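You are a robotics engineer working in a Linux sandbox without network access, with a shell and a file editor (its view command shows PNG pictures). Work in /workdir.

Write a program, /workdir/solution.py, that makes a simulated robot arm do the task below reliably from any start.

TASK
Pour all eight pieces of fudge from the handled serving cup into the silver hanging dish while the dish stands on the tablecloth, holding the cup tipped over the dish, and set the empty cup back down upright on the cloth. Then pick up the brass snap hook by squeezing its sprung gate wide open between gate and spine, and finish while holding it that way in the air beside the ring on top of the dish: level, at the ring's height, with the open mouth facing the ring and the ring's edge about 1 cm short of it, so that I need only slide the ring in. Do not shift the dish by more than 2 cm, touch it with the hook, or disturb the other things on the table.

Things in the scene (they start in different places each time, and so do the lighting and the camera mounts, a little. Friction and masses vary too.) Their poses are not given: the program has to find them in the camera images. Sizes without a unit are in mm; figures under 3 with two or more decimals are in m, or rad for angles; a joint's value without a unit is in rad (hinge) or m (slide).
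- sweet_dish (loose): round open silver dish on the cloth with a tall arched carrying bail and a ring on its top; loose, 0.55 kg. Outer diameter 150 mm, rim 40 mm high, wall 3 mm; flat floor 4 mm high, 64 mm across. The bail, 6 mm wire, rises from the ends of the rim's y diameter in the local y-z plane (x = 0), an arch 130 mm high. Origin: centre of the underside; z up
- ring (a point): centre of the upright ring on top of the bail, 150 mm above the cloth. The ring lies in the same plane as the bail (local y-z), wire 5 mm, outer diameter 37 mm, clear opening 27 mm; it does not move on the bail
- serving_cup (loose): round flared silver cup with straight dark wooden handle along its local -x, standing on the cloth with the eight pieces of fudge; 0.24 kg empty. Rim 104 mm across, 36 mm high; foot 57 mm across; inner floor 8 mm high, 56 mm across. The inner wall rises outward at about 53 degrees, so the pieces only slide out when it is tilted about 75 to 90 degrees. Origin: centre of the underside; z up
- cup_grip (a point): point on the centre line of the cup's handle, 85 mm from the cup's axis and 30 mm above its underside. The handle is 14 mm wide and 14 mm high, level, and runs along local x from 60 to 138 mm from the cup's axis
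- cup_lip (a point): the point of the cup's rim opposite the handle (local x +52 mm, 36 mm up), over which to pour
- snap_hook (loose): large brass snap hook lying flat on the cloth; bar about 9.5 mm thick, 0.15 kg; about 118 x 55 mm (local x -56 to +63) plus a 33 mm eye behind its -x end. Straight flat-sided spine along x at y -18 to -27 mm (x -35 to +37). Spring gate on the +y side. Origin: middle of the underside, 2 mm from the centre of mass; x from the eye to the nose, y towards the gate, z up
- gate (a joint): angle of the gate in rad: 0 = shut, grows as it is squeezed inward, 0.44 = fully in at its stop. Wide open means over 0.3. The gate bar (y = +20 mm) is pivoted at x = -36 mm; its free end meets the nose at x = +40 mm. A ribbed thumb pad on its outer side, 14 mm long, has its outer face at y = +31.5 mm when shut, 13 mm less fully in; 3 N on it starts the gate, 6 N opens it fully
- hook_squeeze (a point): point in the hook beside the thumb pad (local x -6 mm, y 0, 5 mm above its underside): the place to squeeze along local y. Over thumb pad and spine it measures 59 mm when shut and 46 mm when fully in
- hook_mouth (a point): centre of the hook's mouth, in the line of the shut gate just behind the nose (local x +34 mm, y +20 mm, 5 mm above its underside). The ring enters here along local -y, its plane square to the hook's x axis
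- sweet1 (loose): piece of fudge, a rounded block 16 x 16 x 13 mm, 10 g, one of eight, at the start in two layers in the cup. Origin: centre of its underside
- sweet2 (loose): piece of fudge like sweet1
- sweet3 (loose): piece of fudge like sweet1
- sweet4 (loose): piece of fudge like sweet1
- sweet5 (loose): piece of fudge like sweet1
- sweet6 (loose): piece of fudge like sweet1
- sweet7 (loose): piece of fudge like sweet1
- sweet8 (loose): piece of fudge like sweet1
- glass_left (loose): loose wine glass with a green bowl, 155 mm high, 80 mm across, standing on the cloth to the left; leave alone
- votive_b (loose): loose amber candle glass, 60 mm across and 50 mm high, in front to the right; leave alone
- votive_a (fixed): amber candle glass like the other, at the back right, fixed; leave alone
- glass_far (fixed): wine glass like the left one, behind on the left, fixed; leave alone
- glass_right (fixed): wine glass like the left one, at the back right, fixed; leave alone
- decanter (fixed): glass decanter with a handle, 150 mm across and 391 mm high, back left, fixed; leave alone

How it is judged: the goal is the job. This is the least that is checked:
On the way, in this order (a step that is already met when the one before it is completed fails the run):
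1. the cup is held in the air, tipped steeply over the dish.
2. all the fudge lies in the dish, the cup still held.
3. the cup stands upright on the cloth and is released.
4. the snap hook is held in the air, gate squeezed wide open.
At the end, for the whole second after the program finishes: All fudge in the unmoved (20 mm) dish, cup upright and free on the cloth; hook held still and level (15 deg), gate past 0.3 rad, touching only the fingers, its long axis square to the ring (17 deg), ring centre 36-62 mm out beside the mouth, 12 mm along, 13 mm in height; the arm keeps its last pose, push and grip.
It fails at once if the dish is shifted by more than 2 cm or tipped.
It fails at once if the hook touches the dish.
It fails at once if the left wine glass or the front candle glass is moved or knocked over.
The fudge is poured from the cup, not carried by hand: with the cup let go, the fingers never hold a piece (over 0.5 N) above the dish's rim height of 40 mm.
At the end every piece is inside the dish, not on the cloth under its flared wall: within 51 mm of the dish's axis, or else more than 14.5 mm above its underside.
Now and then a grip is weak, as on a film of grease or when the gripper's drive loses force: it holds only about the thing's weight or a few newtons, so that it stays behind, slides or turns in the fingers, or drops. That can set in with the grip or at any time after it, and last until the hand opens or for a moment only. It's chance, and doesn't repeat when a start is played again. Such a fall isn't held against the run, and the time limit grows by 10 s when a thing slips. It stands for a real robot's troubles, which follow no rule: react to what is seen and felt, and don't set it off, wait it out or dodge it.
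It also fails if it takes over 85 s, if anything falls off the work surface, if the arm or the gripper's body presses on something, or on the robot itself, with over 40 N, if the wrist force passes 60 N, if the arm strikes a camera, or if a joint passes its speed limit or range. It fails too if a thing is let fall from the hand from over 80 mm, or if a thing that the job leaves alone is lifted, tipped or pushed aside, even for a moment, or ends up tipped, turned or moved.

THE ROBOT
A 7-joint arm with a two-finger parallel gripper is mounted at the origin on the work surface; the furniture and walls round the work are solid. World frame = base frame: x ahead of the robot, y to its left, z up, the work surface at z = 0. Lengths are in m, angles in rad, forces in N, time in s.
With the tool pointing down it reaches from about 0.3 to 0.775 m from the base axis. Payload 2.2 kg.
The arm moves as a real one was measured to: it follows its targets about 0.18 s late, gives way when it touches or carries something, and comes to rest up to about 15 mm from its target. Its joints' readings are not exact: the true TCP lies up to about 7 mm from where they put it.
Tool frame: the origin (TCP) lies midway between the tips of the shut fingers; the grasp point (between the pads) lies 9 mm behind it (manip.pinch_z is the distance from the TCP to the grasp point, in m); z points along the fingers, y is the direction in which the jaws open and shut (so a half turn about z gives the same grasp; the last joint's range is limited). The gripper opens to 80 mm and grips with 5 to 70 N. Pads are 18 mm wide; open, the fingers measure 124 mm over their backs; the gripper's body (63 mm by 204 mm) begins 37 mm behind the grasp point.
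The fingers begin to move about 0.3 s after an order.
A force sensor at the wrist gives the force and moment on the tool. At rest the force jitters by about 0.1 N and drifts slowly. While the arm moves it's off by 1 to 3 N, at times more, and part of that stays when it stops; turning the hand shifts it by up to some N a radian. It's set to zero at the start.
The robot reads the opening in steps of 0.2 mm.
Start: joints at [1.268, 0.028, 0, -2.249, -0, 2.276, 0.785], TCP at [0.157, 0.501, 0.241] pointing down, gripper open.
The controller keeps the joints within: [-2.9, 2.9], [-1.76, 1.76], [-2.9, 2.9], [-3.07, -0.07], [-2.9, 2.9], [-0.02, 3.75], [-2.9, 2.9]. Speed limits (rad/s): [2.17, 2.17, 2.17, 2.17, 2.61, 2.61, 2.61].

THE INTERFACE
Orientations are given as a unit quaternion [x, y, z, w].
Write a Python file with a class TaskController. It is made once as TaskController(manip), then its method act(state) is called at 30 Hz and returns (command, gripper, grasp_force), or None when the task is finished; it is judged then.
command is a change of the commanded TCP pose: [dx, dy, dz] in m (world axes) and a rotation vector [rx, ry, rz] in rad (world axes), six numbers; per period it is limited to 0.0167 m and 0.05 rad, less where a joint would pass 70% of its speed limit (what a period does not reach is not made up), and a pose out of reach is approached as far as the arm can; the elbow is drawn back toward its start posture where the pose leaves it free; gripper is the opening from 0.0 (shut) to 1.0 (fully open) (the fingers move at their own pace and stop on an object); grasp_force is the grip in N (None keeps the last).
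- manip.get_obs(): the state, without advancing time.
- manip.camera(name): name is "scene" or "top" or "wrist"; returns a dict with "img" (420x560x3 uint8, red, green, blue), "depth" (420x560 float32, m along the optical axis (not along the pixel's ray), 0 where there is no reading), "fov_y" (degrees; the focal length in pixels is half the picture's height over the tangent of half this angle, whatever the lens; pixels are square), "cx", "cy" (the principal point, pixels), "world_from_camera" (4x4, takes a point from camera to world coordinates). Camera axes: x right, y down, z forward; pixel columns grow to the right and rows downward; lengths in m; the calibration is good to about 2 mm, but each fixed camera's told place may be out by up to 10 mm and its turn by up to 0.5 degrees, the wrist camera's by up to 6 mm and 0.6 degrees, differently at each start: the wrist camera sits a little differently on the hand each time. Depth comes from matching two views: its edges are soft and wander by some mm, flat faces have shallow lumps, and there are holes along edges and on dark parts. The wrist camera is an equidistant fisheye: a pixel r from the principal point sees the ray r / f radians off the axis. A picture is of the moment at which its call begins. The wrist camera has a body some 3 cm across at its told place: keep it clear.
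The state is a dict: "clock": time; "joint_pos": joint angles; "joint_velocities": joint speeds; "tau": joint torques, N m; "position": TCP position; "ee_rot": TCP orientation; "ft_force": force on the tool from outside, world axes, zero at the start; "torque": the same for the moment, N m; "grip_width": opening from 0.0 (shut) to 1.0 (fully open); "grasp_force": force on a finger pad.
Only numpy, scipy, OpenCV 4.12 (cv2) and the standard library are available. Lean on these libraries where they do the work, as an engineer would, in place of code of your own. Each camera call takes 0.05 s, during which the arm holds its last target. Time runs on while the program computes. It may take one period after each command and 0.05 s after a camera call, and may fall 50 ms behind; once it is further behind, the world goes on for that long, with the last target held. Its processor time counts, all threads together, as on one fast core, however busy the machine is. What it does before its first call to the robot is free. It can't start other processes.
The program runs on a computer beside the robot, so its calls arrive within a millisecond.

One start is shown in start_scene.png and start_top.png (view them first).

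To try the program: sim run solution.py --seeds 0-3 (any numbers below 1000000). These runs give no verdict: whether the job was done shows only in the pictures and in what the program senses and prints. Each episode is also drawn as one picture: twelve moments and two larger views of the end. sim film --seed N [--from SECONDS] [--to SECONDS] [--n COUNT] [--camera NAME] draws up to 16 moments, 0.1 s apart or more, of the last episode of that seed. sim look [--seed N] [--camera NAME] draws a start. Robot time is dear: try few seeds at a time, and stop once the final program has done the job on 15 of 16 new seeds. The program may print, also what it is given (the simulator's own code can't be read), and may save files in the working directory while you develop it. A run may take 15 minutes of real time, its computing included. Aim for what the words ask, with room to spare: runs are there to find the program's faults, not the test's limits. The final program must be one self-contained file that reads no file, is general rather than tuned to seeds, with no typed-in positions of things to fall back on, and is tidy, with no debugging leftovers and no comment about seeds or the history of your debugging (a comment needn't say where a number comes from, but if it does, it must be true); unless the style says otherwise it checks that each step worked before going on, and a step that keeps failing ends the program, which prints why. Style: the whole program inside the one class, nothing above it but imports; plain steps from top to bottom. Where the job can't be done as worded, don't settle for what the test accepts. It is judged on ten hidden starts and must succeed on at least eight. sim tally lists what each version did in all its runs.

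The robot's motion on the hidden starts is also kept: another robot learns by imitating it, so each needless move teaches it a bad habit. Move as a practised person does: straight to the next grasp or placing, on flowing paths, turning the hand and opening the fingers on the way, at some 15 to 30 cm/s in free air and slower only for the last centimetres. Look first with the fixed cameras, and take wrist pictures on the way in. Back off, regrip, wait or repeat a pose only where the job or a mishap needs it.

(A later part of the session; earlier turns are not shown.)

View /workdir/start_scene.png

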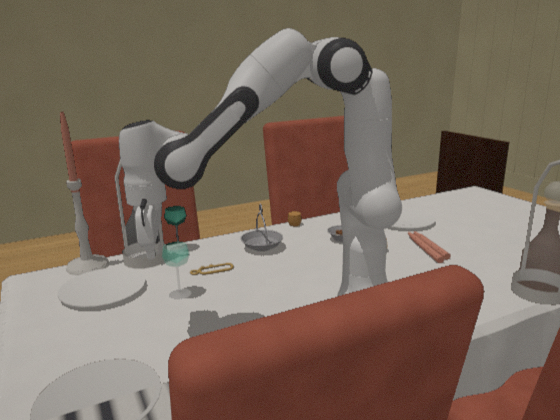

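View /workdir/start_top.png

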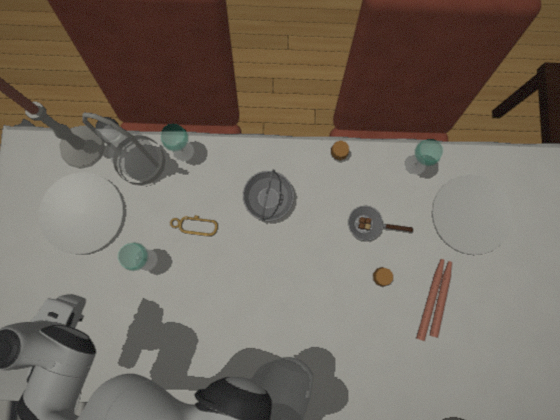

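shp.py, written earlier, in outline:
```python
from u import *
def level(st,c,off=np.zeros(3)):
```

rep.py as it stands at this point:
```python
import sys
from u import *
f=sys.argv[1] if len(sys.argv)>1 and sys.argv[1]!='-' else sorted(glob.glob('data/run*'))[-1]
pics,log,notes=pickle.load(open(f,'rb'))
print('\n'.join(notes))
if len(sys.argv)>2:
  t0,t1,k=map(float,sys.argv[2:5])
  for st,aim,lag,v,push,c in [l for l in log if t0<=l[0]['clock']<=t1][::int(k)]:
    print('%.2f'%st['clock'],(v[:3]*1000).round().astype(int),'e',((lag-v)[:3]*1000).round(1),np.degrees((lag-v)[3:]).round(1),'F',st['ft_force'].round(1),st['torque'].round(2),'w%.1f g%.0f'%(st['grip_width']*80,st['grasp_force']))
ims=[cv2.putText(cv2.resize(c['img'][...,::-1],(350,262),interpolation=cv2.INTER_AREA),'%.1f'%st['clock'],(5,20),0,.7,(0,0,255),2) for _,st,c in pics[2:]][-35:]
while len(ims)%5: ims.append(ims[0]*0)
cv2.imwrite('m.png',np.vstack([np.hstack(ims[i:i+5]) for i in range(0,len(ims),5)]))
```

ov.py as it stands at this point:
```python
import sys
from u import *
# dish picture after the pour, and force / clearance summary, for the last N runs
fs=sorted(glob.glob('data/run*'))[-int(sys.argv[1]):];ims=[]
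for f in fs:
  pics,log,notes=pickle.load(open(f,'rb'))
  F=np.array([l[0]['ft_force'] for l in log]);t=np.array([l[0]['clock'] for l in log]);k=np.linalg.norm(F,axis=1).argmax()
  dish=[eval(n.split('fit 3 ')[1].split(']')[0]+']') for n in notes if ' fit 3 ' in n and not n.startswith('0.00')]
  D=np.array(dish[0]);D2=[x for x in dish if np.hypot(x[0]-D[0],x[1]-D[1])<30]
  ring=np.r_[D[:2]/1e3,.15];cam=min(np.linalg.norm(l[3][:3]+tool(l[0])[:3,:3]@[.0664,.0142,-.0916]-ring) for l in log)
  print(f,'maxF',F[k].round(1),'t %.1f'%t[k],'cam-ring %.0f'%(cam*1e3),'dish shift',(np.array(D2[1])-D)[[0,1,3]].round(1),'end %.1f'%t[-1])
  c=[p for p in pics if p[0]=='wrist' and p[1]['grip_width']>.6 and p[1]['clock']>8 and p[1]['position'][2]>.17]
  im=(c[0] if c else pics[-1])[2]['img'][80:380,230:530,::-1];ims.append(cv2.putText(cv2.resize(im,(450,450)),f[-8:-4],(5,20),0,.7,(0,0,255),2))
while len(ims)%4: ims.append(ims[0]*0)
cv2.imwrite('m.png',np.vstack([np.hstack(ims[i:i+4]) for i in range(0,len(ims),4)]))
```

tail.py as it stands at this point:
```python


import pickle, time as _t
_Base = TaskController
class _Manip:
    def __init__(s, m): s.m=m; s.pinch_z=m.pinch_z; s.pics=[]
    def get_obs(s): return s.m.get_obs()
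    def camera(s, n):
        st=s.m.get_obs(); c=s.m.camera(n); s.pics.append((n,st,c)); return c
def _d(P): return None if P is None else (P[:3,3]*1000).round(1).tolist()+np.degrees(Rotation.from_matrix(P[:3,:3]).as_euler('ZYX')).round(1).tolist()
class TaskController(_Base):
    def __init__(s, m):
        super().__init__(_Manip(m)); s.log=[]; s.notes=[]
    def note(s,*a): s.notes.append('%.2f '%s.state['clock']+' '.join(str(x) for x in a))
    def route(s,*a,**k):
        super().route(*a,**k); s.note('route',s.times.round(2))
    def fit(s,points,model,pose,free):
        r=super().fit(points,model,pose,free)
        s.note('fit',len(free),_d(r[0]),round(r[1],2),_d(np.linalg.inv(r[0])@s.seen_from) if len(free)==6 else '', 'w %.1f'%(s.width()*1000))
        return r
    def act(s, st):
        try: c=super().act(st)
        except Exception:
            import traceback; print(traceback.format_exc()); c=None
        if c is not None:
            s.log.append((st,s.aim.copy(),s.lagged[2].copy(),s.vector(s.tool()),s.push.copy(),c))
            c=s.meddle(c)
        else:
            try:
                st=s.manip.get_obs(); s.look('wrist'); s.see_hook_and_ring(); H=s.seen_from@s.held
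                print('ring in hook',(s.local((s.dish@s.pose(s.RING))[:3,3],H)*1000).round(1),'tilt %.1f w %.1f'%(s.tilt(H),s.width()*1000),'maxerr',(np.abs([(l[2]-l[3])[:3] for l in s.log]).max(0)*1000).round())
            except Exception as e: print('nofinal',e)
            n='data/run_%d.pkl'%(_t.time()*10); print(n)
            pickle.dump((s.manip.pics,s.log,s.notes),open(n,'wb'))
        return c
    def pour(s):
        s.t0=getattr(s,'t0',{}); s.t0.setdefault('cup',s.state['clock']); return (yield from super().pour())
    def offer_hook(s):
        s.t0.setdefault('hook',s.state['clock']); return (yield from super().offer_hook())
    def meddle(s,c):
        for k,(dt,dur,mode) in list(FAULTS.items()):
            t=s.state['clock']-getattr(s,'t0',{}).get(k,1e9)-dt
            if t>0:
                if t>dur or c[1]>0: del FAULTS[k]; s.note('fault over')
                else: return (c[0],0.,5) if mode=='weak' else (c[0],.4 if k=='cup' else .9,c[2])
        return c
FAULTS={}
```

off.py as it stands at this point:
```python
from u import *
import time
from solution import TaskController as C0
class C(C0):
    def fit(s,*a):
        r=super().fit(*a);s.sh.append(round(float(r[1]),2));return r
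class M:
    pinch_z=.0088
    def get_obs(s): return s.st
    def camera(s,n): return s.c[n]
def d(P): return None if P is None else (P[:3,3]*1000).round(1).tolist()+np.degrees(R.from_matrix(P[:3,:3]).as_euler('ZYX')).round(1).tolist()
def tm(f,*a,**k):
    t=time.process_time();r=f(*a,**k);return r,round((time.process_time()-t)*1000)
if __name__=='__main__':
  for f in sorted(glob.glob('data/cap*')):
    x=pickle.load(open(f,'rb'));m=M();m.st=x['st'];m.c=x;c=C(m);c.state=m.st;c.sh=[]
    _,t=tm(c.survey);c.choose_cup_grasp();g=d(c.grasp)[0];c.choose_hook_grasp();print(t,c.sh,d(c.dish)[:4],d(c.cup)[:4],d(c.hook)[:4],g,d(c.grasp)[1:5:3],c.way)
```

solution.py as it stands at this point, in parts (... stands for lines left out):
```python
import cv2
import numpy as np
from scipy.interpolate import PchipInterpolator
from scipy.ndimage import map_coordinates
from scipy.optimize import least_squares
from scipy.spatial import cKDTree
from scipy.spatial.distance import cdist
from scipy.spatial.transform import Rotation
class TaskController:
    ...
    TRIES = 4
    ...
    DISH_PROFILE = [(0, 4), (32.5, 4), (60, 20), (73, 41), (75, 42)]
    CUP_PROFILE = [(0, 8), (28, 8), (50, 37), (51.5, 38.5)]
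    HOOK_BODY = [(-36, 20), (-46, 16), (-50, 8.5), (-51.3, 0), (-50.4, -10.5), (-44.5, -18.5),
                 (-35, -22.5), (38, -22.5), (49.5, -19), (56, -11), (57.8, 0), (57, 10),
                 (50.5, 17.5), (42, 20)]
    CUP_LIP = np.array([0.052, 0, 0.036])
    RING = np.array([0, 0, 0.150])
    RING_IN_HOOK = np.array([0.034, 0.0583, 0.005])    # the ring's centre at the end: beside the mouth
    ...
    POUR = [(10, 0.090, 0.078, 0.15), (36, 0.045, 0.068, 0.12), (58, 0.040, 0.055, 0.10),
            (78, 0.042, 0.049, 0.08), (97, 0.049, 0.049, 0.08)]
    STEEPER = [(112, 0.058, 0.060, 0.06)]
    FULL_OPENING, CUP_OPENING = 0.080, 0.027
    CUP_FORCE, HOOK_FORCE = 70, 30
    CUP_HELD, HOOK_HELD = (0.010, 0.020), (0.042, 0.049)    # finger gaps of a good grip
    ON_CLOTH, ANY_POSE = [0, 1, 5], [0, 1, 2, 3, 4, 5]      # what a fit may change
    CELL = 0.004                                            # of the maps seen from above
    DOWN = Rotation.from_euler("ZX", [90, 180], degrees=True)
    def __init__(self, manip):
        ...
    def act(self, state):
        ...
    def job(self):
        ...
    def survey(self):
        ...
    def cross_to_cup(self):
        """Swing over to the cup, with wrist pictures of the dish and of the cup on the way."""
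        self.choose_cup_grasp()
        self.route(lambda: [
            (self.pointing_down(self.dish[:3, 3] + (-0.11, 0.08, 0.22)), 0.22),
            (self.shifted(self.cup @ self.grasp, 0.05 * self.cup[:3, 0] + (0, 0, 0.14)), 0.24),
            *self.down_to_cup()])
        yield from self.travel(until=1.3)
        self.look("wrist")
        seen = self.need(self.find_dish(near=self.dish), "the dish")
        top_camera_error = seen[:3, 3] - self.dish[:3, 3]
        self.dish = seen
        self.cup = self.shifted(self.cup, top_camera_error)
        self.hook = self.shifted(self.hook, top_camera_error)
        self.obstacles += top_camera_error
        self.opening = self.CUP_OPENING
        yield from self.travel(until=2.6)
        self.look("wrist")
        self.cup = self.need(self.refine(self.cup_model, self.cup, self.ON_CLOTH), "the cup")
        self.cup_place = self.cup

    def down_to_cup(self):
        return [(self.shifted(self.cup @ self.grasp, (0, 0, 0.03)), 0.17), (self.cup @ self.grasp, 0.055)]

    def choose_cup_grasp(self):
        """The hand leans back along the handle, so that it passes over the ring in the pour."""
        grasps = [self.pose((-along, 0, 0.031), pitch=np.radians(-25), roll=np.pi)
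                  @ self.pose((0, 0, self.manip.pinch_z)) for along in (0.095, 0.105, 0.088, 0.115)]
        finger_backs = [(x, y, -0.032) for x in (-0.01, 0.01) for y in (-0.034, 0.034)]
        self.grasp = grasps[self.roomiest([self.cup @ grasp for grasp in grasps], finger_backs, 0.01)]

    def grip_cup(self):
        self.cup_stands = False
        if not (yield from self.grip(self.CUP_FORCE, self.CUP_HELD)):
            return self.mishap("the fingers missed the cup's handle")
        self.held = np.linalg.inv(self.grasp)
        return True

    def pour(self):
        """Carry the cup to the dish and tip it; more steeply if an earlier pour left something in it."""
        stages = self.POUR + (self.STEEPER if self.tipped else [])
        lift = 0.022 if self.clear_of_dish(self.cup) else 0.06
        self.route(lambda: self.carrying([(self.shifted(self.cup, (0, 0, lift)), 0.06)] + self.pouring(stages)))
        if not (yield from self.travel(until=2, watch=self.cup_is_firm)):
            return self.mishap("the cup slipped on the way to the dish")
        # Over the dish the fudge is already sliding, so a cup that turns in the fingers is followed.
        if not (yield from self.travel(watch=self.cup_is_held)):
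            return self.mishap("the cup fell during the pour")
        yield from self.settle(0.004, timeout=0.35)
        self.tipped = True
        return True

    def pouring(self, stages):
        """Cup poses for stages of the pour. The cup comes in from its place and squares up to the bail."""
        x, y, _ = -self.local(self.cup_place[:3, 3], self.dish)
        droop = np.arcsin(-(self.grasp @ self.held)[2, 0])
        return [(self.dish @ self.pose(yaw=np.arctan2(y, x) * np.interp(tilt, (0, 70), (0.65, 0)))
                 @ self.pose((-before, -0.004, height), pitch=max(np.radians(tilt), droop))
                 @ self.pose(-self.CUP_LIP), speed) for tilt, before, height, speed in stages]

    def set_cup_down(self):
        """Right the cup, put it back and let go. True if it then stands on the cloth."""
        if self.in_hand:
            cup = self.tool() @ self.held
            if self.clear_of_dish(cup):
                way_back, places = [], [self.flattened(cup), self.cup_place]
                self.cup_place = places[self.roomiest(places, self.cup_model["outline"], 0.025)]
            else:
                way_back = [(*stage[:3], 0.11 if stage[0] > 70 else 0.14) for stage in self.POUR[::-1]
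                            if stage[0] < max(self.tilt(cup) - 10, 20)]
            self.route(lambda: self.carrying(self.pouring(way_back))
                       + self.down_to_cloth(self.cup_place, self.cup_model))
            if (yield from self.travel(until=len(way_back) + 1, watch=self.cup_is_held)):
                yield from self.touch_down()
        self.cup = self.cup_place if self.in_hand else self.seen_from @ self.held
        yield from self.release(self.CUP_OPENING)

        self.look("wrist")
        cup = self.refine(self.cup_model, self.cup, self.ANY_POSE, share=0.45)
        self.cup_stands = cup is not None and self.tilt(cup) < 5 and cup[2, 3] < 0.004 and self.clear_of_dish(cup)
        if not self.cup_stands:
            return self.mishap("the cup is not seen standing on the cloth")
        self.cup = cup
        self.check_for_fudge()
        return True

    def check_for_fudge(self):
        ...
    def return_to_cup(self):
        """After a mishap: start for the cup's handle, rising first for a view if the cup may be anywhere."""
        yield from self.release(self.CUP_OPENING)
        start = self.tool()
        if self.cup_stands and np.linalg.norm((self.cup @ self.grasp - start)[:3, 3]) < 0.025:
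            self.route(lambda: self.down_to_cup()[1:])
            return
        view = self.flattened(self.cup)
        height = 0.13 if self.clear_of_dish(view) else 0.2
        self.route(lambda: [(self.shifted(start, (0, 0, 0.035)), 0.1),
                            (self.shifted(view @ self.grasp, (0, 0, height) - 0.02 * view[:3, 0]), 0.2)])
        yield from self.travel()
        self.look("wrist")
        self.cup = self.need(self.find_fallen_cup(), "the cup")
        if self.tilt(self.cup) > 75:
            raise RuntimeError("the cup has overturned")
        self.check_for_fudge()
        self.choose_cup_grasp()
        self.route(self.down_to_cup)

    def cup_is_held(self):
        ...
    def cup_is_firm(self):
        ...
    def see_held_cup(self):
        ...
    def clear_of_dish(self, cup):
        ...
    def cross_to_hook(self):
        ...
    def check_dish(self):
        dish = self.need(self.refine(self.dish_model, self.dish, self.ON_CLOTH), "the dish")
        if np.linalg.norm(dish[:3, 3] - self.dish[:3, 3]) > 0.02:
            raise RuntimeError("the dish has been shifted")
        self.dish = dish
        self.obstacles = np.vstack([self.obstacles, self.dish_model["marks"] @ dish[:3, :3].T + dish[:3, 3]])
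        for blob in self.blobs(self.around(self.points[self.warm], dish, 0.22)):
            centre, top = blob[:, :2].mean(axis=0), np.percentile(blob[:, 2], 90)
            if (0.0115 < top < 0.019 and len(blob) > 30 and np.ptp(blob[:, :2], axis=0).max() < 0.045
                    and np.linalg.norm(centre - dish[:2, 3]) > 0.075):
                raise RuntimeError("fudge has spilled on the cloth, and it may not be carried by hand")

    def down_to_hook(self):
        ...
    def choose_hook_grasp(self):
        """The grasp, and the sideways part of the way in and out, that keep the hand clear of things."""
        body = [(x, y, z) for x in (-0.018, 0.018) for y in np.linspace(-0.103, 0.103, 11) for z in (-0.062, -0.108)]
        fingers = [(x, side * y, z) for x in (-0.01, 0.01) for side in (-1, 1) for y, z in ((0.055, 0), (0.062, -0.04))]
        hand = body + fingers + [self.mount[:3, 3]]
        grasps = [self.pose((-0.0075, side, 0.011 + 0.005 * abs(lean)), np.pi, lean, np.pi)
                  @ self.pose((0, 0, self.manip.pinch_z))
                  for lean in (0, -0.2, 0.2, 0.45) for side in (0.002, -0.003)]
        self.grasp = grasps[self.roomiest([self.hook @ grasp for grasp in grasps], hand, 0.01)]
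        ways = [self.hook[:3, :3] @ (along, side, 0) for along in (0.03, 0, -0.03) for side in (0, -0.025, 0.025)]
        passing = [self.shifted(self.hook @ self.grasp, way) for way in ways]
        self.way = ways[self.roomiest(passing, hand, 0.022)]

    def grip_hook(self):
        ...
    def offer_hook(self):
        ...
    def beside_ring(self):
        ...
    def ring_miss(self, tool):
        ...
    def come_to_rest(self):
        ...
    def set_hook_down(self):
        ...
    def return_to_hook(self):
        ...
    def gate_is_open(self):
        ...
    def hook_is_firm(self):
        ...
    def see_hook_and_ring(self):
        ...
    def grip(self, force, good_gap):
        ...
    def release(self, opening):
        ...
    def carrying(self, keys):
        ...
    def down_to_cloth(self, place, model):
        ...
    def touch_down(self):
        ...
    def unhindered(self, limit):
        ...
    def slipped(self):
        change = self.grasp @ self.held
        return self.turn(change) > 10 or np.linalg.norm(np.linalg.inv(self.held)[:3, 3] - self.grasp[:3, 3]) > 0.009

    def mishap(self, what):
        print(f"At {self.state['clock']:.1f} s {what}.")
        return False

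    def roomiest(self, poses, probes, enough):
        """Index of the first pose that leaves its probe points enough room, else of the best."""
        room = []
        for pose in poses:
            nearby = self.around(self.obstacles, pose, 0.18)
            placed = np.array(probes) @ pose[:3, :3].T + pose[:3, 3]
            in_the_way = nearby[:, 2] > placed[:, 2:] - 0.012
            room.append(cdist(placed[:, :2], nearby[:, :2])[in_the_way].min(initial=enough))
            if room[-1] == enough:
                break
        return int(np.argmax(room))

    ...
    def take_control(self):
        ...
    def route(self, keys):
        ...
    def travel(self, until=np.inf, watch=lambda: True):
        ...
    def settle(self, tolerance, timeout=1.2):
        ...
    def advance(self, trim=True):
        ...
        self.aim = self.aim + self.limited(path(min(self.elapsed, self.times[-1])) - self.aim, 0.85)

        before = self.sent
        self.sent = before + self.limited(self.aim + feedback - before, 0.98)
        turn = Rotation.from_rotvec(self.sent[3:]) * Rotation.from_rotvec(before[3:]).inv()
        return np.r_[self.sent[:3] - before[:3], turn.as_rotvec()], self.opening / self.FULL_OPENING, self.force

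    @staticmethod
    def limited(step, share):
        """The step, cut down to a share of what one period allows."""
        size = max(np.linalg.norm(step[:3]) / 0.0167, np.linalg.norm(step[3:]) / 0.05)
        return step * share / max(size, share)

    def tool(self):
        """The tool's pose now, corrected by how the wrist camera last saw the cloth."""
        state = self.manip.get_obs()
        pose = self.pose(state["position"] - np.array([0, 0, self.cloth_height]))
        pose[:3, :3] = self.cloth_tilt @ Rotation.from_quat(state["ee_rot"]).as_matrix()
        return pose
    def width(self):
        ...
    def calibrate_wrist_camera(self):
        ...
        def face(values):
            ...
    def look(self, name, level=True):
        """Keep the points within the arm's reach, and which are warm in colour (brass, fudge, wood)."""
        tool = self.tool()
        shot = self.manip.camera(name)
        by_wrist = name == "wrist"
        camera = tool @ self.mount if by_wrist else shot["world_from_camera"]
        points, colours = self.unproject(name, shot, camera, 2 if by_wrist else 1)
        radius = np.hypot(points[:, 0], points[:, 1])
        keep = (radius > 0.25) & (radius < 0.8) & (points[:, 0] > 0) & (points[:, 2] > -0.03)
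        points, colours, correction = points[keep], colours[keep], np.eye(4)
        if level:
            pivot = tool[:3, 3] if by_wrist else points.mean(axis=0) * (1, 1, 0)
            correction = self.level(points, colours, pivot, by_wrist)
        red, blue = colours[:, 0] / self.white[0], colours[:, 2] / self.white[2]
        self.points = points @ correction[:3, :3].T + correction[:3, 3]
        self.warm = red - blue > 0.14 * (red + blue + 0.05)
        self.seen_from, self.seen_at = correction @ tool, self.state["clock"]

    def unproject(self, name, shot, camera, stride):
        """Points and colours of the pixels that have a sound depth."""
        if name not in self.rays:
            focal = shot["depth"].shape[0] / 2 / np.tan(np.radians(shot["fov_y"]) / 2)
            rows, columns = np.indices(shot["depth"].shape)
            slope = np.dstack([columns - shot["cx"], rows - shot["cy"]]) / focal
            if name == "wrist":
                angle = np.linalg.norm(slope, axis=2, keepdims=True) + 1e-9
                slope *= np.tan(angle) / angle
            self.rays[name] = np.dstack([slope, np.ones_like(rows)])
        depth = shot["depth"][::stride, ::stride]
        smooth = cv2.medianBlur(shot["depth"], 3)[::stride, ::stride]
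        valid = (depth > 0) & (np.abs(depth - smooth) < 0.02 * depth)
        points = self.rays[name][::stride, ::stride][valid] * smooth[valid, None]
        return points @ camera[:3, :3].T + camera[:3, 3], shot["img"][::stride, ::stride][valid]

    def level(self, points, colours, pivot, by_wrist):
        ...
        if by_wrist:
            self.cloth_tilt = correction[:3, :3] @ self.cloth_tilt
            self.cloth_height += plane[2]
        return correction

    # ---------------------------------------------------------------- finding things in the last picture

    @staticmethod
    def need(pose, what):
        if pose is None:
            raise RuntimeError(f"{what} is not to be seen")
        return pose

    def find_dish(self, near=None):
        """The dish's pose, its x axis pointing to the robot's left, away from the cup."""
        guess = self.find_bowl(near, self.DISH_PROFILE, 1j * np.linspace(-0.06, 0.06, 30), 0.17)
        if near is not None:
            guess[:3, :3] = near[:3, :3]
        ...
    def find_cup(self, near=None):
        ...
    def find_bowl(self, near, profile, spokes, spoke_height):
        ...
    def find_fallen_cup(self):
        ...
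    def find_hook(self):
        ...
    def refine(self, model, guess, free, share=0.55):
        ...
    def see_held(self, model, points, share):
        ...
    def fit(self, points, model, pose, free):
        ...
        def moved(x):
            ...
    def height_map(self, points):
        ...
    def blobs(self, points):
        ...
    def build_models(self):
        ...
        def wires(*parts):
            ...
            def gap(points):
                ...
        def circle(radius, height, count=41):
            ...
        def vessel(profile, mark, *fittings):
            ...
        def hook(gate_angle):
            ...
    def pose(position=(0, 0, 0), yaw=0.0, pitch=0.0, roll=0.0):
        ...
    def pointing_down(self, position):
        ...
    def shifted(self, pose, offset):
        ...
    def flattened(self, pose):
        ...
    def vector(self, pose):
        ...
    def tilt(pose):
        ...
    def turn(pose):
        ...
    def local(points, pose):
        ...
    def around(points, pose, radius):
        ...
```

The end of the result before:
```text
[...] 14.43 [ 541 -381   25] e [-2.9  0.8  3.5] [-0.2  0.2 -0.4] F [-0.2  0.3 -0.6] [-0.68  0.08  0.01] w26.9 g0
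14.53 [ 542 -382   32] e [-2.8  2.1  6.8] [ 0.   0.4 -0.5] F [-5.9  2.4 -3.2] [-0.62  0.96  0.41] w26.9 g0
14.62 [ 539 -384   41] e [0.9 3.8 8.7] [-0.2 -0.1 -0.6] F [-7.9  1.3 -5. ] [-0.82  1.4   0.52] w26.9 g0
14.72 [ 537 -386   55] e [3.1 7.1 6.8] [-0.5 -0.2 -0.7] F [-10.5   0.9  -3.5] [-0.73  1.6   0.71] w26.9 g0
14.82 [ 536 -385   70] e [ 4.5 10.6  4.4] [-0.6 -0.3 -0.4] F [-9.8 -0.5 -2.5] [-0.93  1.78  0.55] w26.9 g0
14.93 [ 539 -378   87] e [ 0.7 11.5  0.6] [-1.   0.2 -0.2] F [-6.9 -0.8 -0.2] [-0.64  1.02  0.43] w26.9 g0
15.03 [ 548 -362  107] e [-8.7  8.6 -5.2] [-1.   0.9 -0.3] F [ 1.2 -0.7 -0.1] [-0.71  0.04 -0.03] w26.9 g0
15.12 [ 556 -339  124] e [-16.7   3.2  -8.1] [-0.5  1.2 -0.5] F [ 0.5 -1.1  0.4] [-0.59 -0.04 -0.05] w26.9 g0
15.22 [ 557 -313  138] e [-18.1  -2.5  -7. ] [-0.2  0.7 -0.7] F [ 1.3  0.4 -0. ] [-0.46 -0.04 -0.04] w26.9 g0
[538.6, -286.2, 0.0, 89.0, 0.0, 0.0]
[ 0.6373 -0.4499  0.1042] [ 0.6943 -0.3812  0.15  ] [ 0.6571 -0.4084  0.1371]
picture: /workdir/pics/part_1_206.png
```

```bash
cd /workdir; for s in $(seq 140 229); do sim look --seed $s --camera top; done | awk '{print $2}' >> l.txt; cat > stat2.py <<'E'
from shp import *
from solution import TaskController as C
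c=pickle.load(open(sorted(glob.glob('data/cap*'))[0],'rb'))['top'];T=c['world_from_camera'];D=rays(c,0)@T[:3,:3].T
G=lambda z:(T[:3,3]+D*((z-T[2,3])/D[...,2:]))[...,:2]
G135,G30=G(.13),G(.033)
out=[];pose=C.pose
body=np.array([(x,y,z) for x in(-.018,0,.018) for y in(-.102,.102) for z in(-.05,-.07,-.09,-.108)])
def cl(cup,g,along,lean,roll,yaw=0):
    t=cup@pose((-along,0,.031),np.radians(yaw))@pose(roll=np.radians(roll))@pose(pitch=-np.radians(lean),roll=np.pi)@pose((0,0,.0088));m=1
    for dz in(0,.025):
        p=body@t[:3,:3].T+t[:3,3]+[0,0,dz];m=min(m,(np.linalg.norm(p[:,:2]-g,axis=1)-np.interp(p[:,2],[.07,.09,.11,.13,.155],[.005,.025,.036,.041,.038])).min())
    return m*1000
for s,l in enumerate(open('l.txt')):
  im=cv2.imread(l.strip())[...,::-1].astype(float);n=im/np.median(im[240:300,200:350].reshape(-1,3),0);w=(n[...,0]-n[...,2])/(n[...,0]+n[...,2]+.02);g=(n[...,1]-n[...,0])/(n[...,1]+n[...,0]+.02)
  def comps(m,box,GG):
    M=np.zeros_like(m);M[box[0]:box[1],box[2]:box[3]]=m[box[0]:box[1],box[2]:box[3]]
    N,L,S,_=cv2.connectedComponentsWithStats(M.astype('u1'));return [GG[L==i] for i in np.argsort(-S[1:,4])+1 if S[i,4]>40]
  try:
    gr=comps(g>.06,(120,190,395,465),G135)[0].mean(0)
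    cs=comps(w>.08,(175,265,320,430),G30);hd=[q for q in cs if np.ptp(q,axis=0).max()>.055 and len(q)<220][0];e=np.linalg.svd(hd-hd.mean(0),full_matrices=False)[2][0];e*=np.sign(e[1])
    if abs(e[1])<.6: continue
    cup=pose(np.r_[hd.mean(0)+.101*e,0],np.arctan2(e[1],e[0]))
    out.append([s+10,*cup[:2,3]*1000,np.degrees(np.arctan2(e[1],e[0])),*gr*1000]+[cl(cup,gr,*a) for a in((.095,25,0),(.085,25,0),(.085,15,0),(.075,5,0),(.095,25,12),(.095,25,22),(.095,25,0,15),(.088,25,0,20))])
  except IndexError: pass
np.set_printoptions(linewidth=200);o=np.array(out).round();print(len(o));print(o.min(0));print(o.max(0));print(o[np.argsort(o[:,6])[:16]])
E
python3 stat2.py
```

```text
212
[  10.  389. -289.   50.  639. -446.  -31.  -23.  -17.   -7.  -36.  -33.  -24.  -21.]
[ 229.  577. -178.   95.  720. -362.  172.  173.  174.  179.  157.  153.  163.  165.]
[[ 100.  553. -205.   91.  663. -362.  -31.  -23.   -8.   16.  -28.  -11.   -6.   11.]
 [ 159.  556. -255.   92.  675. -408.  -29.  -23.   -8.   16.  -32.  -14.   -8.    9.]
 [ 165.  564. -257.   93.  690. -415.  -20.  -13.    1.   24.  -26.  -15.   -1.   16.]
 [  47.  577. -270.   92.  702. -406.  -20.  -21.  -17.    2.  -36.  -23.  -24.   -8.]
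 [ 227.  540. -231.   94.  671. -385.  -19.  -13.    1.   24.  -27.  -16.   -1.   16.]
 [ 177.  545. -250.   91.  674. -404.  -15.  -12.   -2.   19.  -27.  -24.   -7.    9.]
 [ 146.  562. -256.   84.  678. -390.  -13.  -14.  -14.   -7.  -32.  -33.  -24.  -21.]
 [  75.  538. -198.   92.  662. -373.  -10.   -0.   15.   39.  -11.    1.   15.   32.]
 [ 154.  541. -259.   89.  671. -396.   -9.   -7.   -7.    5.  -23.  -24.  -18.   -9.]
 [ 206.  538. -239.   90.  672. -372.   -7.   -5.   -6.    5.  -22.  -23.  -17.   -9.]
 [  60.  556. -252.   94.  692. -424.   -5.    4.   18.   41.   -9.   -0.   17.   33.]
 [ 167.  521. -242.   85.  645. -395.   -3.   -4.   -1.   13.  -20.  -21.  -11.   -0.]
 [  46.  575. -279.   86.  706. -420.   -3.   -1.   -2.    8.  -18.  -21.  -13.   -6.]
 [ 228.  536. -271.   93.  680. -407.   -3.   -4.   -1.   14.  -19.  -20.  -10.    1.]
 [ 111.  537. -281.   95.  688. -436.   -2.    3.   14.   35.  -12.   -8.    9.   24.]
 [  49.  518. -278.   93.  668. -403.    0.    2.    1.   11.  -15.  -18.  -10.   -3.]]
```

```bash
cd /workdir; sed -i 's/for a in((.095,25,0).*\])$/for a in((.095,25,0),(.085,20,0),(.095,25,-10),(.085,20,-10),(.095,25,-18),(.085,20,-18),(.085,20,-25),(.085,20,-10,12))])/' stat2.py; python3 stat2.py
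```

```text
212
[  10.  389. -289.   50.  639. -446.  -31.  -20.  -17.   -8.   -6.    3.    8.   -6.]
[ 229.  577. -178.   95.  720. -362.  172.  174.  184.  186.  191.  193.  199.  184.]
[[ 100.  553. -205.   91.  663. -362.  -31.  -16.  -17.   -8.   -6.    4.   12.    3.]
 [ 159.  556. -255.   92.  675. -408.  -29.  -16.  -14.   -6.   -4.    5.   13.    4.]
 [ 165.  564. -257.   93.  690. -415.  -20.   -7.   -6.    4.    5.   15.   22.   13.]
 [  47.  577. -270.   92.  702. -406.  -20.  -20.  -10.   -6.   -3.    3.    8.   -6.]
 [ 227.  540. -231.   94.  671. -385.  -19.   -7.   -5.    4.    5.   15.   22.   13.]
 [ 177.  545. -250.   91.  674. -404.  -15.   -8.   -1.    6.    8.   16.   22.   10.]
 [ 146.  562. -256.   84.  678. -390.  -13.  -12.   -2.   -2.    5.    4.   10.   -5.]
 [  75.  538. -198.   92.  662. -373.  -10.    7.   -0.   14.   13.   24.   34.   26.]
 [ 154.  541. -259.   89.  671. -396.   -9.   -8.    3.    4.    9.   12.   17.    3.]
 [ 206.  538. -239.   90.  672. -372.   -7.   -6.    5.    5.   10.   13.   18.    4.]
 [  60.  556. -252.   94.  692. -424.   -5.   11.    6.   19.   20.   30.   39.   30.]
 [ 167.  521. -242.   85.  645. -395.   -3.   -3.    7.   10.   14.   18.   23.    9.]
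 [  46.  575. -279.   86.  706. -420.   -3.   -2.   10.   10.   15.   17.   23.    8.]
 [ 228.  536. -271.   93.  680. -407.   -3.   -3.    7.   11.   14.   19.   24.   10.]
 [ 111.  537. -281.   95.  688. -436.   -2.    8.   12.   20.   22.   32.   37.   26.]
 [  49.  518. -278.   93.  668. -403.    0.    1.   12.   13.   18.   20.   26.   11.]]
```

```bash
cd /workdir; python3 - <<'E'
exec(open('ed.py').read())
between("    def down_to_cup(self):","    def grip_cup",'''    def down_to_cup(self):
        grasp = self.cup @ self.roll @ self.grasp
        return [(self.shifted(grasp, self.way), 0.17), (grasp, 0.055)]

    def choose_cup_grasp(self):
        """The hand leans back along the handle, so that it passes over the ring in the pour.

        Where a glass is in the way it also rolls about the handle; the cup rolls with it when gripped.
        """
        options = [(self.pose((0, 0, 0.03), roll=-np.radians(roll)) @ self.pose((0, 0, -0.03)),
                    self.pose((-along, 0, 0.031), pitch=np.radians(-25), roll=np.pi)
                    @ self.pose((0, 0, self.manip.pinch_z)))
                   for roll in (0, 10, 19) for along in (0.095, 0.105, 0.088)]
        tools = [self.cup @ roll @ grasp for roll, grasp in options]
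        self.roll, self.grasp = options[self.roomiest(tools, self.hand(self.CUP_OPENING), 0.009)]
        self.way = 0.03 * (self.cup @ self.roll)[:3, 2]

''')
rep("(self.shifted(self.cup @ self.grasp, 0.05 * self.cup[:3, 0] + (0, 0, 0.14)), 0.24),","(self.shifted(self.cup @ self.roll @ self.grasp, 0.05 * self.cup[:3, 0] + 4.7 * self.way), 0.24),")
rep("""        lift = 0.022 if self.clear_of_dish(self.cup) else 0.06
        self.route(lambda: self.carrying([(self.shifted(self.cup, (0, 0, lift)), 0.06)] + self.pouring(stages)))
""","""        lifted = self.shifted(self.tool(), 0.75 * self.way if self.clear_of_dish(self.cup) else (0, 0, 0.06))
        self.route(lambda: [(lifted, 0.06)] + self.carrying(self.pouring(stages)))
""")
between("            if self.clear_of_dish(cup):\n                way_back, places","            self.route(lambda: self.carrying(self.pouring(way_back))",'''            places = [self.cup_place @ self.pose((0, aside, 0)) for aside in (0, 0.03, 0.06)]
            if self.clear_of_dish(cup):
                way_back, places = [], [self.flattened(cup)] + places
            else:
                way_back = [(*stage[:3], 0.11 if stage[0] > 70 else 0.14) for stage in self.POUR[::-1]
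                            if stage[0] < max(self.tilt(cup) - 10, 20)]
            probes = np.vstack([self.cup_model["outline"], self.placed(self.hand(self.CUP_OPENING), self.grasp)])
            self.cup_place = places[self.roomiest(places, probes, 0.018)]
''')
rep("np.linalg.norm((self.cup @ self.grasp - start)[:3, 3]) < 0.025:\n","np.linalg.norm((self.cup @ self.grasp - start)[:3, 3]) < 0.025:\n            self.roll = np.eye(4)\n")
between("        body = [(x, y, z)","        grasps = [self.pose((-0.0075","        hand = self.hand(self.FULL_OPENING)\n")
between("    def roomiest(","    # ------",'''    def hand(self, opening):
        """Points on the hand's body, its fingers' backs and its camera, in the tool frame."""
        body = [(x, y, z) for x in (-0.018, 0, 0.018) for y in np.linspace(-0.103, 0.103, 11)
                for z in (-0.062, -0.085, -0.108)]
        fingers = [(x, side * (opening / 2 + thickness), z) for x in (-0.01, 0.01) for side in (-1, 1)
                   for thickness, z in ((0.013, 0), (0.021, -0.035))]
        return np.array(body + fingers + [self.mount[:3, 3]])

    def roomiest(self, poses, probes, enough):
        """Index of the first pose that leaves its probe points enough room, else of the least cramped."""
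        shortfalls = []
        for pose in poses:
            nearby, placed = self.around(self.obstacles, pose, 0.25), self.placed(probes, pose)
            in_the_way = nearby[:, 2] > placed[:, 2:] - 0.012
            room = cdist(placed[:, :2], nearby[:, :2]).min(axis=1, where=in_the_way, initial=enough)
            shortfalls.append(np.sum((enough - room) ** 2))
            if shortfalls[-1] == 0:
                break
        return int(np.argmin(shortfalls))

''')
rep('self.dish_model["marks"] @ dish[:3, :3].T + dish[:3, 3]','self.placed(self.dish_model["marks"], dish)')
rep("points @ correction[:3, :3].T + correction[:3, 3]","self.placed(points, correction)")
rep("points @ camera[:3, :3].T + camera[:3, 3]","self.placed(points, camera)")
rep("""    @staticmethod
    def local(points, pose):""","""    @staticmethod
    def placed(points, pose):
        return points @ pose[:3, :3].T + pose[:3, 3]

    @staticmethod
    def local(points, pose):""")
rep("(-before, -0.004, height)","(-before, -0.006, height)")
save()
s=open('tail.py').read()
s=s.replace("    def pour(s):","    def choose_cup_grasp(s):\n        super().choose_cup_grasp(); print('cup grasp',_d(s.grasp)[0],_d(s.roll)[5])\n    def pour(s):")
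open('tail.py','w').write(s)
E
sed -i 's/g=d(c.grasp)\[0\]/g=(d(c.grasp)[0],d(c.roll)[5])/' off.py; OMP_NUM_THREADS=1 OPENBLAS_NUM_THREADS=1 python3 off.py | cut -c75-; cat solution.py tail.py > dev.py; for s in 206 100 47; do sim run dev.py --seeds $s | grep -v "drawn\|printed"; done; python3 rep.py - 4 9 3;  python3 ov.py 3
```

```text
84.0] [510.5, 303.2, 0.0, -119.0] (-91.3, 0.0) [2.0, 0.0] [-0.0145 -0.0262  0.    ]
 59.2] [523.0, 229.9, 0.0, -89.3] (-91.3, 0.0) [2.0, 0.0] [ 0.0004 -0.03    0.    ]
70.9] [498.2, 243.8, 0.0, -87.7] (-91.3, 0.0) [2.0, 0.0] [ 0.0012 -0.03    0.    ]
55.3] [485.3, 284.1, 0.0, -109.9] (-91.3, 0.0) [2.0, 0.0] [-0.0102 -0.0282  0.    ]
.6] [531.0, 275.5, 0.0, -91.7] (-91.3, 0.0) [2.0, 0.0] [-0.0009 -0.03    0.    ]
54.4] [455.7, 308.4, 0.0, -105.4] (-91.3, 0.0) [2.0, 0.0] [-0.008  -0.0289  0.    ]
 67.8] [517.2, 235.6, 0.0, -69.7] (-91.3, 0.0) [2.0, 0.0] [ 0.0104 -0.0281  0.    ]
87.3] [531.4, 267.2, 0.0, -102.4] (-91.3, 0.0) [2.0, 0.0] [-0.0064 -0.0293  0.    ]
8.9] [531.2, 278.0, 0.0, -89.7] (-91.3, 0.0) [2.0, 0.0] [-0.0249 -0.0301  0.    ]
58.8] [542.7, 305.2, 0.0, -88.0] (-91.3, 0.0) [2.0, 0.0] [ 0.0011 -0.03    0.    ]
52.9] [550.6, 312.5, 0.0, -72.2] (-91.3, 0.0) [2.0, 0.0] [-0.0146 -0.0362  0.    ]
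 97.0] [514.9, 254.8, 0.0, -103.3] (-91.3, 0.0) [2.0, 0.0] [-0.0069 -0.0292  0.    ]
7.2] [555.4, 292.4, 0.0, -80.2] (-91.3, 0.0) [-3.0, 11.5] [-0.0195 -0.0338  0.    ]
.3] [524.6, 260.0, 0.0, -99.2] (-91.3, 0.0) [2.0, 0.0] [-0.0048 -0.0296  0.    ]
 87.8] [453.5, 244.7, 0.0, -65.5] (-91.3, 0.0) [2.0, 0.0] [ 0.0124 -0.0273  0.    ]
 59.2] [561.2, 257.5, 0.0, -62.5] (-91.3, 0.0) [2.0, 0.0] [-0.0084 -0.0381  0.    ]
seed 206: ran (24.85 s)
  peaks (forces smoothed over 0.04 s; joint_speed as a share of its limit): {'wrist_N': 3.84, 'joint_speed': 0.59}
    cup grasp -91.3 -19.0
    ring in hook [35.2 58.5  5.1] tilt 0.5 w 45.6 maxerr [13. 10. 11.]
    data/run_17992248502.pkl
1 run
seed 100: ran (26.43 s, 0.1 s of it while the program computed)
  peaks (forces smoothed over 0.04 s; joint_speed as a share of its limit): {'wrist_N': 3.58, 'joint_speed': 0.6}
    cup grasp -84.3 -19.0
    At 6.6 s the cup slipped on the way to the dish.
    ring in hook [34.6 58.6  4.9] tilt 0.0 w 45.8 maxerr [16. 11. 11.]
    data/run_17992249290.pkl
1 run
seed 47: ran (29.7 s, 0.07 s of it while the program computed)
  peaks (forces smoothed over 0.04 s; joint_speed as a share of its limit): {'wrist_N': 3.68, 'joint_speed': 0.64}
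    cup grasp -84.3 -19.0
    At 6.6 s the cup slipped on the way to the dish.
    At 9.2 s the cup slipped on the way to the dish.
    ring in hook [34.3 58.8  4.9] tilt 0.3 w 45.6 maxerr [13. 10. 11.]
    data/run_17992250267.pkl
1 run
0.00 fit 3 [598.0, 37.7, 0.0, 76.4, 0.0, 0.0] 0.58  w 80.0
0.00 fit 3 [553.8, -258.5, 0.0, 88.4, 0.0, 0.0] 0.97  w 80.0
0.00 fit 3 [501.4, 272.3, 0.0, 106.5, 0.0, 0.0] 0.78  w 80.0
0.00 fit 3 [509.1, 252.9, 0.0, -73.4, 0.0, 0.0] 1.0  w 80.0
0.00 route [0.   2.31 4.03 4.75 5.3 ]
3.00 fit 3 [595.4, 27.8, 0.0, 76.4, 0.0, 0.0] 0.99  w 80.0
4.65 fit 3 [545.3, -270.0, 0.0, 88.4, 0.0, 0.0] 0.91  w 26.9
6.13 route [0.   0.37 1.48 2.15 2.72 3.38 4.  ]
6.57 fit 6 [549.0, -275.5, 5.3, 86.9, 0.9, -2.7] 0.77 [-85.0, -2.5, 23.0, 9.3, -24.6, 161.8] w 15.3
6.57 route [0.   0.35 0.97]
8.25 fit 6 [477.7, -263.4, 0.8, 92.1, -0.5, -1.4] 0.77 [-86.3, -0.2, 25.1, -4.4, -24.7, -178.0] w 24.2
8.25 route [0.   0.19]
9.03 route [0.   0.37 1.54 2.21 2.79 3.45 4.07]
9.20 route [0.   0.17 0.6 ]
10.53 fit 6 [454.8, -262.9, 0.7, 87.6, -0.4, -0.1] 0.8 [-85.8, -0.6, 25.6, 0.8, -24.5, -179.8] w 22.6
10.53 route [0.   0.15]
11.35 route [0.   0.38 1.61 2.28 2.86 3.52 4.15]
11.78 fit 6 [453.2, -264.6, 3.7, 87.3, 0.1, -0.3] 0.77 [-84.7, 0.0, 23.5, -0.0, -25.5, 180.0] w 13.3
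12.23 fit 6 [462.1, -241.9, 33.7, 85.0, 0.8, 0.4] 0.77 [-84.7, 0.2, 23.3, -0.2, -25.6, -179.8] w 13.3
12.68 fit 6 [512.5, -169.9, 40.3, 75.1, 4.7, -0.1] 0.77 [-84.7, -0.5, 23.3, 0.3, -25.6, -178.9] w 13.3
13.13 fit 6 [550.0, -108.3, 53.7, 70.2, 9.3, 0.4] 0.77 [-84.7, 0.1, 23.4, -0.1, -25.4, -179.5] w 13.3
13.58 fit 6 [561.9, -83.6, 61.9, 71.6, 26.5, -0.3] 0.77 [-84.7, -0.4, 23.0, 0.3, -25.7, -179.6] w 13.3
14.03 fit 6 [565.6, -72.2, 78.9, 73.6, 44.2, -0.1] 0.77 [-84.8, -0.1, 23.2, 0.0, -25.4, -179.4] w 13.3
14.48 fit 6 [575.2, -66.9, 80.8, 74.8, 60.6, -0.4] 0.77 [-84.7, -0.8, 23.1, 0.5, -25.3, -179.4] w 13.3
14.93 fit 6 [579.4, -61.3, 90.5, 79.8, 74.0, 4.2] 0.74 [-85.0, 0.2, 23.4, -0.2, -25.1, 179.8] w 13.3
15.38 fit 6 [580.8, -53.3, 99.2, -145.5, 89.4, 138.3] 0.71 [-84.8, -0.1, 22.9, 0.0, -25.1, 179.5] w 13.3
15.87 route [0.   0.45 0.83 1.25 1.82 2.98 3.42]
15.90 fit 6 [588.6, -54.5, 106.2, -93.7, 82.3, -170.1] 0.69 [-84.7, -0.4, 23.1, 0.2, -25.1, 179.8] w 13.3
16.35 fit 6 [593.8, -55.4, 93.8, 55.7, 87.2, -20.7] 0.71 [-84.7, -0.6, 23.1, 0.3, -25.1, 179.8] w 13.3
16.80 fit 6 [576.7, -71.6, 82.6, 75.8, 62.2, 0.6] 0.77 [-84.8, -0.0, 23.2, -0.0, -25.3, -179.9] w 13.3
17.25 fit 6 [565.3, -73.8, 68.1, 73.7, 37.8, 1.5] 0.77 [-84.7, 0.3, 23.2, -0.2, -25.4, 179.8] w 13.3
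17.70 fit 6 [552.6, -93.4, 62.8, 70.1, 15.6, 0.1] 0.77 [-84.6, -0.2, 23.2, 0.1, -25.5, -180.0] w 13.3
18.15 fit 6 [520.4, -149.6, 42.4, 73.4, 7.2, 0.6] 0.77 [-84.6, -0.0, 23.3, -0.0, -25.5, 179.9] w 13.3
18.60 fit 6 [481.6, -228.8, 34.3, 82.3, 1.0, -0.3] 0.77 [-84.5, 0.3, 23.3, -0.3, -25.5, -179.9] w 13.3
19.88 fit 6 [456.5, -266.5, 0.7, 88.4, -0.6, 0.4] 0.77 [-84.8, -0.5, 23.6, 0.4, -25.4, 179.4] w 22.6
19.88 route [0.   0.38 1.87 2.78 3.21 3.7  4.08]
22.03 fit 3 [595.4, 27.2, 0.0, 76.5, 0.0, 0.0] 0.97  w 80.0
23.05 fit 3 [506.2, 242.3, 0.0, -72.7, 0.0, 0.0] 1.0  w 80.0
24.90 route [0.   0.3  0.62 1.22 1.91]
25.43 fit 6 [523.3, 237.5, 13.7, -69.5, 0.1, 1.1] 0.76 [-5.3, -4.1, 1.9, 176.0, 0.3, -179.5] w 45.6
25.98 fit 6 [541.9, 169.9, 111.9, -83.3, 0.0, -0.0] 0.76 [-5.3, -4.1, 1.9, 176.0, 0.4, -179.8] w 45.6
26.33 fit 3 [596.9, 29.0, 0.0, 76.7, 0.0, 0.0] 0.39  w 45.6
26.33 fit 6 [550.4, 125.4, 141.8, -101.6, 0.1, 0.3] 0.76 [-5.4, -4.1, 1.8, 176.0, 0.3, -179.5] w 45.6
28.25 fit 3 [596.4, 28.5, 0.0, 76.6, 0.0, 0.0] 0.63  w 45.6
28.25 fit 6 [547.3, 75.5, 145.5, -103.5, 0.1, 0.1] 0.76 [-5.4, -3.9, 1.8, 176.2, 0.3, -179.4] w 45.6
28.25 fit 3 [596.4, 28.4, 0.0, 76.8, 0.0, 0.0] 0.63  w 45.6
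28.25 fit 6 [547.3, 75.6, 145.5, -103.6, 0.2, -0.2] 0.76 [-5.3, -3.9, 1.9, 176.3, 0.3, -179.7] w 45.6
4.02 [ 497 -240  179] e [ 3.9 -2.2 -2.4] [ 0.4 -0.3 -0.2] F [ 1.2 -0.1 -0.6] [-0.62  0.46 -0.03] w27.2 g0
4.12 [ 500 -260  172] e [ 2.2 -1.4 -0.2] [ 0.4 -0.6 -0.3] F [-0.  -0.7 -0.5] [-0.66  0.49 -0.03] w26.9 g0
4.22 [ 503 -278  165] e [ 1.  -0.5  1.5] [ 0.4 -0.6 -0.3] F [-0.4 -0.8 -0.6] [-0.67  0.5  -0.02] w26.9 g0
4.32 [ 505 -293  158] e [0.3 0.2 2. ] [ 0.3 -0.6 -0.3] F [-0.4 -1.  -0.5] [-0.69  0.52 -0.02] w26.9 g0
4.42 [ 509 -304  150] e [-0.2 -0.4  0.5] [ 0.2 -0.5 -0.3] F [ 0.1 -0.6 -0.5] [-0.67  0.54 -0.02] w26.9 g0
4.52 [ 513 -313  141] e [-0.7 -1.7 -1.8] [ 0.2 -0.3 -0.3] F [0.3 0.1 0.3] [-0.64  0.51 -0.  ] w26.9 g0
4.62 [ 518 -322  127] e [-0.7 -3.3 -3. ] [-0.  -0.3 -0.3] F [ 0.2 -0.2 -0.1] [-0.63  0.51  0.  ] w26.9 g0
4.77 [ 525 -333  102] e [ 0.3 -4.2 -3.1] [-0.9  0.9 -0.6] F [ 0.2 -0.1 -1.3] [-0.69  0.52 -0.02] w26.9 g0
4.87 [ 529 -342   83] e [ 0.2 -2.5 -0.1] [-0.8  0.5 -0.4] F [ 1.4 -0.  -0.7] [-0.7   0.52 -0.02] w26.9 g0
4.97 [ 534 -348   65] e [-1.1 -0.7  3.7] [-0.6  0.2 -0.1] F [ 0.2  0.3 -1.1] [-0.74  0.51 -0.04] w26.9 g0
5.07 [ 538 -351   50] e [-2.3 -0.5  6.6] [-0.5  0.2  0.1] F [ 0.7  0.  -1.4] [-0.72  0.52 -0.02] w26.9 g0
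5.17 [ 541 -352   42] e [-3.6 -0.8  6. ] [-0.5  0.5  0.3] F [ 1.1  0.  -1.4] [-0.7   0.53 -0.01] w26.9 g0
5.27 [ 544 -353   37] e [-4.  -0.4  3.1] [-0.4  0.7  0.2] F [ 0.8  0.4 -0.7] [-0.66  0.53  0.  ] w26.9 g0
5.37 [ 545 -354   33] e [-3.5  0.2  0.3] [-0.2  0.7 -0.2] F [ 1.5  0.4 -0.7] [-0.67  0.5  -0.02] w26.9 g0
5.47 [ 546 -355   30] e [-2.5  0.5 -0.9] [-0.1  0.7 -0.6] F [ 1.4  0.7 -0.8] [-0.65  0.51 -0.01] w26.9 g0
5.57 [ 546 -355   26] e [-1.7  0.5 -0.5] [ 0.   0.6 -0.9] F [ 0.9  0.1 -1. ] [-0.67  0.51 -0.01] w26.9 g0
5.67 [ 546 -355   24] e [-1.   0.6 -0.1] [ 0.1  0.5 -1.1] F [ 1.1  0.2 -1.1] [-0.67  0.53 -0.01] w26.9 g0
5.77 [ 546 -355   24] e [-0.7  1.  -0.2] [ 0.1  0.4 -1. ] F [ 1.2 -0.  -0.8] [-0.67  0.51 -0.03] w26.9 g0
5.87 [ 546 -356   24] e [-0.7  1.3 -0.1] [ 0.1  0.3 -0.7] F [ 0.9  0.1 -1. ] [-0.68  0.52 -0.02] w26.9 g0
5.97 [ 546 -356   23] e [-1.   1.2  0. ] [ 0.   0.2 -0.5] F [ 0.8  0.  -0.9] [-0.67  0.52 -0.02] w23.5 g0
6.07 [ 546 -356   23] e [-1.2  1.2  0.1] [ 0.   0.1 -0.3] F [ 0.3  0.3 -0.6] [-0.58  0.59  0.03] w15.8 g70
6.17 [ 546 -356   23] e [-1.1  1.3  0.3] [-0.   0.  -0.2] F [ 0.2  0.1 -0.6] [-0.6   0.67  0.08] w15.5 g70
6.27 [ 547 -356   23] e [-1.5  1.3  0.9] [-0.1  0.  -0.2] F [ 0.2  0.4 -0.8] [-0.61  0.69  0.11] w15.5 g70
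6.37 [ 547 -356   23] e [-2.5  1.5  3.4] [-0.1  0.  -0.1] F [ 0.5  0.8 -1.4] [-0.63  0.65  0.05] w15.5 g70
6.47 [ 546 -357   25] e [-4.   2.5  6.5] [-0.   0.  -0.1] F [ 0.3  0.7 -4. ] [-1.11  0.7   0.01] w15.3 g70
6.57 [ 545 -361   33] e [-5.1  6.1  7.8] [ 0.3  0.2 -0.1] F [ 1.3 -0.  -4.9] [-1.21  0.73 -0.02] w15.3 g70
6.72 [ 544 -361   40] e [-7.1  6.8  4.1] [ 0.4  1.1 -0.2] F [ 2.  -0.2 -2.9] [-1.14  0.47 -0.15] w15.3 g70
6.82 [ 533 -359   44] e [-7.6  4.7  2.3] [ 0.3  1.6 -0.4] F [ 1.6  0.2 -3.8] [-1.12  0.34 -0.15] w15.3 g70
6.92 [ 513 -355   46] e [-2.8  1.5  2. ] [-0.3  0.6 -0.7] F [ 1.  -0.7 -3.3] [-1.12  0.37 -0.01] w15.3 g70
7.02 [ 494 -353   48] e [3.1 0.3 0.1] [-0.5 -0.9 -0.5] F [-0.4  1.1 -3.5] [-1.12  0.49  0.18] w15.3 g70
7.12 [ 487 -353   50] e [ 1.9  0.7 -3. ] [-0.1 -0.6 -0. ] F [ 0.7 -0.3 -2.8] [-1.13  0.2   0.03] w15.3 g70
7.22 [ 485 -352   49] e [ 0.5 -0.3 -4.6] [-0.1 -0.1  0.3] F [ 1.6  0.2 -3. ] [-1.12  0.05 -0.02] w15.3 g70
7.32 [ 481 -350   45] e [ 2.4 -2.2 -5.6] [-0.2 -0.1  0.4] F [ 1.1 -0.2 -3.6] [-1.12  0.09 -0.03] w15.3 g70
7.42 [ 480 -350   40] e [ 3.4 -2.8 -5.5] [-0.  -0.2  0.3] F [ 1.2 -0.1 -3.6] [-1.15  0.09 -0.  ] w15.3 g70
7.52 [ 479 -349   32] e [ 3.7 -3.8 -3.2] [ 0.2 -0.4  0.2] F [ 1.3 -0.7 -3.5] [-1.16  0.04  0.  ] w15.3 g70
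7.62 [ 479 -348   27] e [ 3.6 -4.8 -1.9] [ 0.1 -0.3  0.3] F [ 0.9 -0.6  1.2] [-0.47 -0.07 -0.03] w15.3 g70
7.72 [ 480 -348   27] e [ 3.5 -4.9 -3.8] [-0.1 -0.1  0.2] F [1.  1.1 0.6] [-0.3  -0.01  0.03] w15.3 g70
7.82 [ 480 -348   27] e [ 3.3 -4.8 -4.8] [-0.2 -0.   0. ] F [0.7 1.1 0.3] [-0.29 -0.01  0.02] w15.3 g70
7.92 [ 480 -348   26] e [ 2.9 -4.4 -4.7] [-0.2 -0.  -0.1] F [0.6 0.9 0.4] [-0.22  0.03  0.06] w15.3 g70
8.02 [ 480 -348   26] e [ 2.7 -4.1 -4.3] [-0.3 -0.1 -0.1] F [0.3 1.1 0.8] [-0.16  0.06  0.09] w15.3 g70
8.12 [ 480 -348   26] e [ 2.6 -4.1 -4.3] [-0.3 -0.1 -0.2] F [0.3 0.9 0.7] [-0.18  0.05  0.08] w15.3 g70
8.22 [ 480 -349   25] e [ 2.6 -3.1 -4. ] [-0.1 -0.1 -0.1] F [ 0.8 -0.3 -0.7] [-0.69  0.04 -0.02] w21.6 g0
8.37 [ 480 -350   24] e [ 2.6 -2.  -2.5] [-0.2 -0.4  0.3] F [ 0.5  0.3 -1. ] [-0.7   0.06 -0.03] w26.7 g0
8.47 [ 481 -349   24] e [ 1.3 -1.4 -1.7] [-0.1 -0.6  1.1] F [ 0.8  0.3 -1.5] [-0.7   0.06 -0.03] w26.9 g0
8.57 [ 482 -348   24] e [-0.5 -1.4 -1.5] [-0.  -0.6  1.2] F [ 1.1  0.5 -1.1] [-0.67  0.02 -0.02] w26.9 g0
8.67 [ 482 -348   24] e [-1.6 -0.9 -1.4] [ 0.  -0.5  1.1] F [ 0.8 -0.1 -1.2] [-0.69  0.03 -0.03] w26.9 g0
8.77 [ 482 -348   24] e [-1.6  0.2 -1.1] [ 0.  -0.3  0.9] F [ 1.1  0.1 -1. ] [-0.71  0.03 -0.03] w26.9 g0
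8.87 [ 481 -349   24] e [-1.1  1.  -0.6] [-0.  -0.2  0.7] F [ 0.9 -0.1 -1.3] [-0.72  0.06 -0.03] w20.9 g0
8.97 [ 481 -349   23] e [-0.7  1.4 -0.2] [-0.  -0.1  0.4] F [ 1.8 -0.6 -0. ] [-0.6  -0.03 -0.16] w13.6 g69
data/run_17992248502.pkl maxF [-0.8 -1.4  4.1] t 19.6 cam-ring 44 dish shift [ 0.4 -0.6  0. ] end 23.4
data/run_17992249290.pkl maxF [-0.2  0.7 -5.1] t 10.3 cam-ring 47 dish shift [ 0.3 -0.1  0.7] end 24.9
data/run_17992250267.pkl maxF [ 5.8  2.1 -1.8] t 9.4 cam-ring 48 dish shift [ 0.  -0.6  0.1] end 28.2
```

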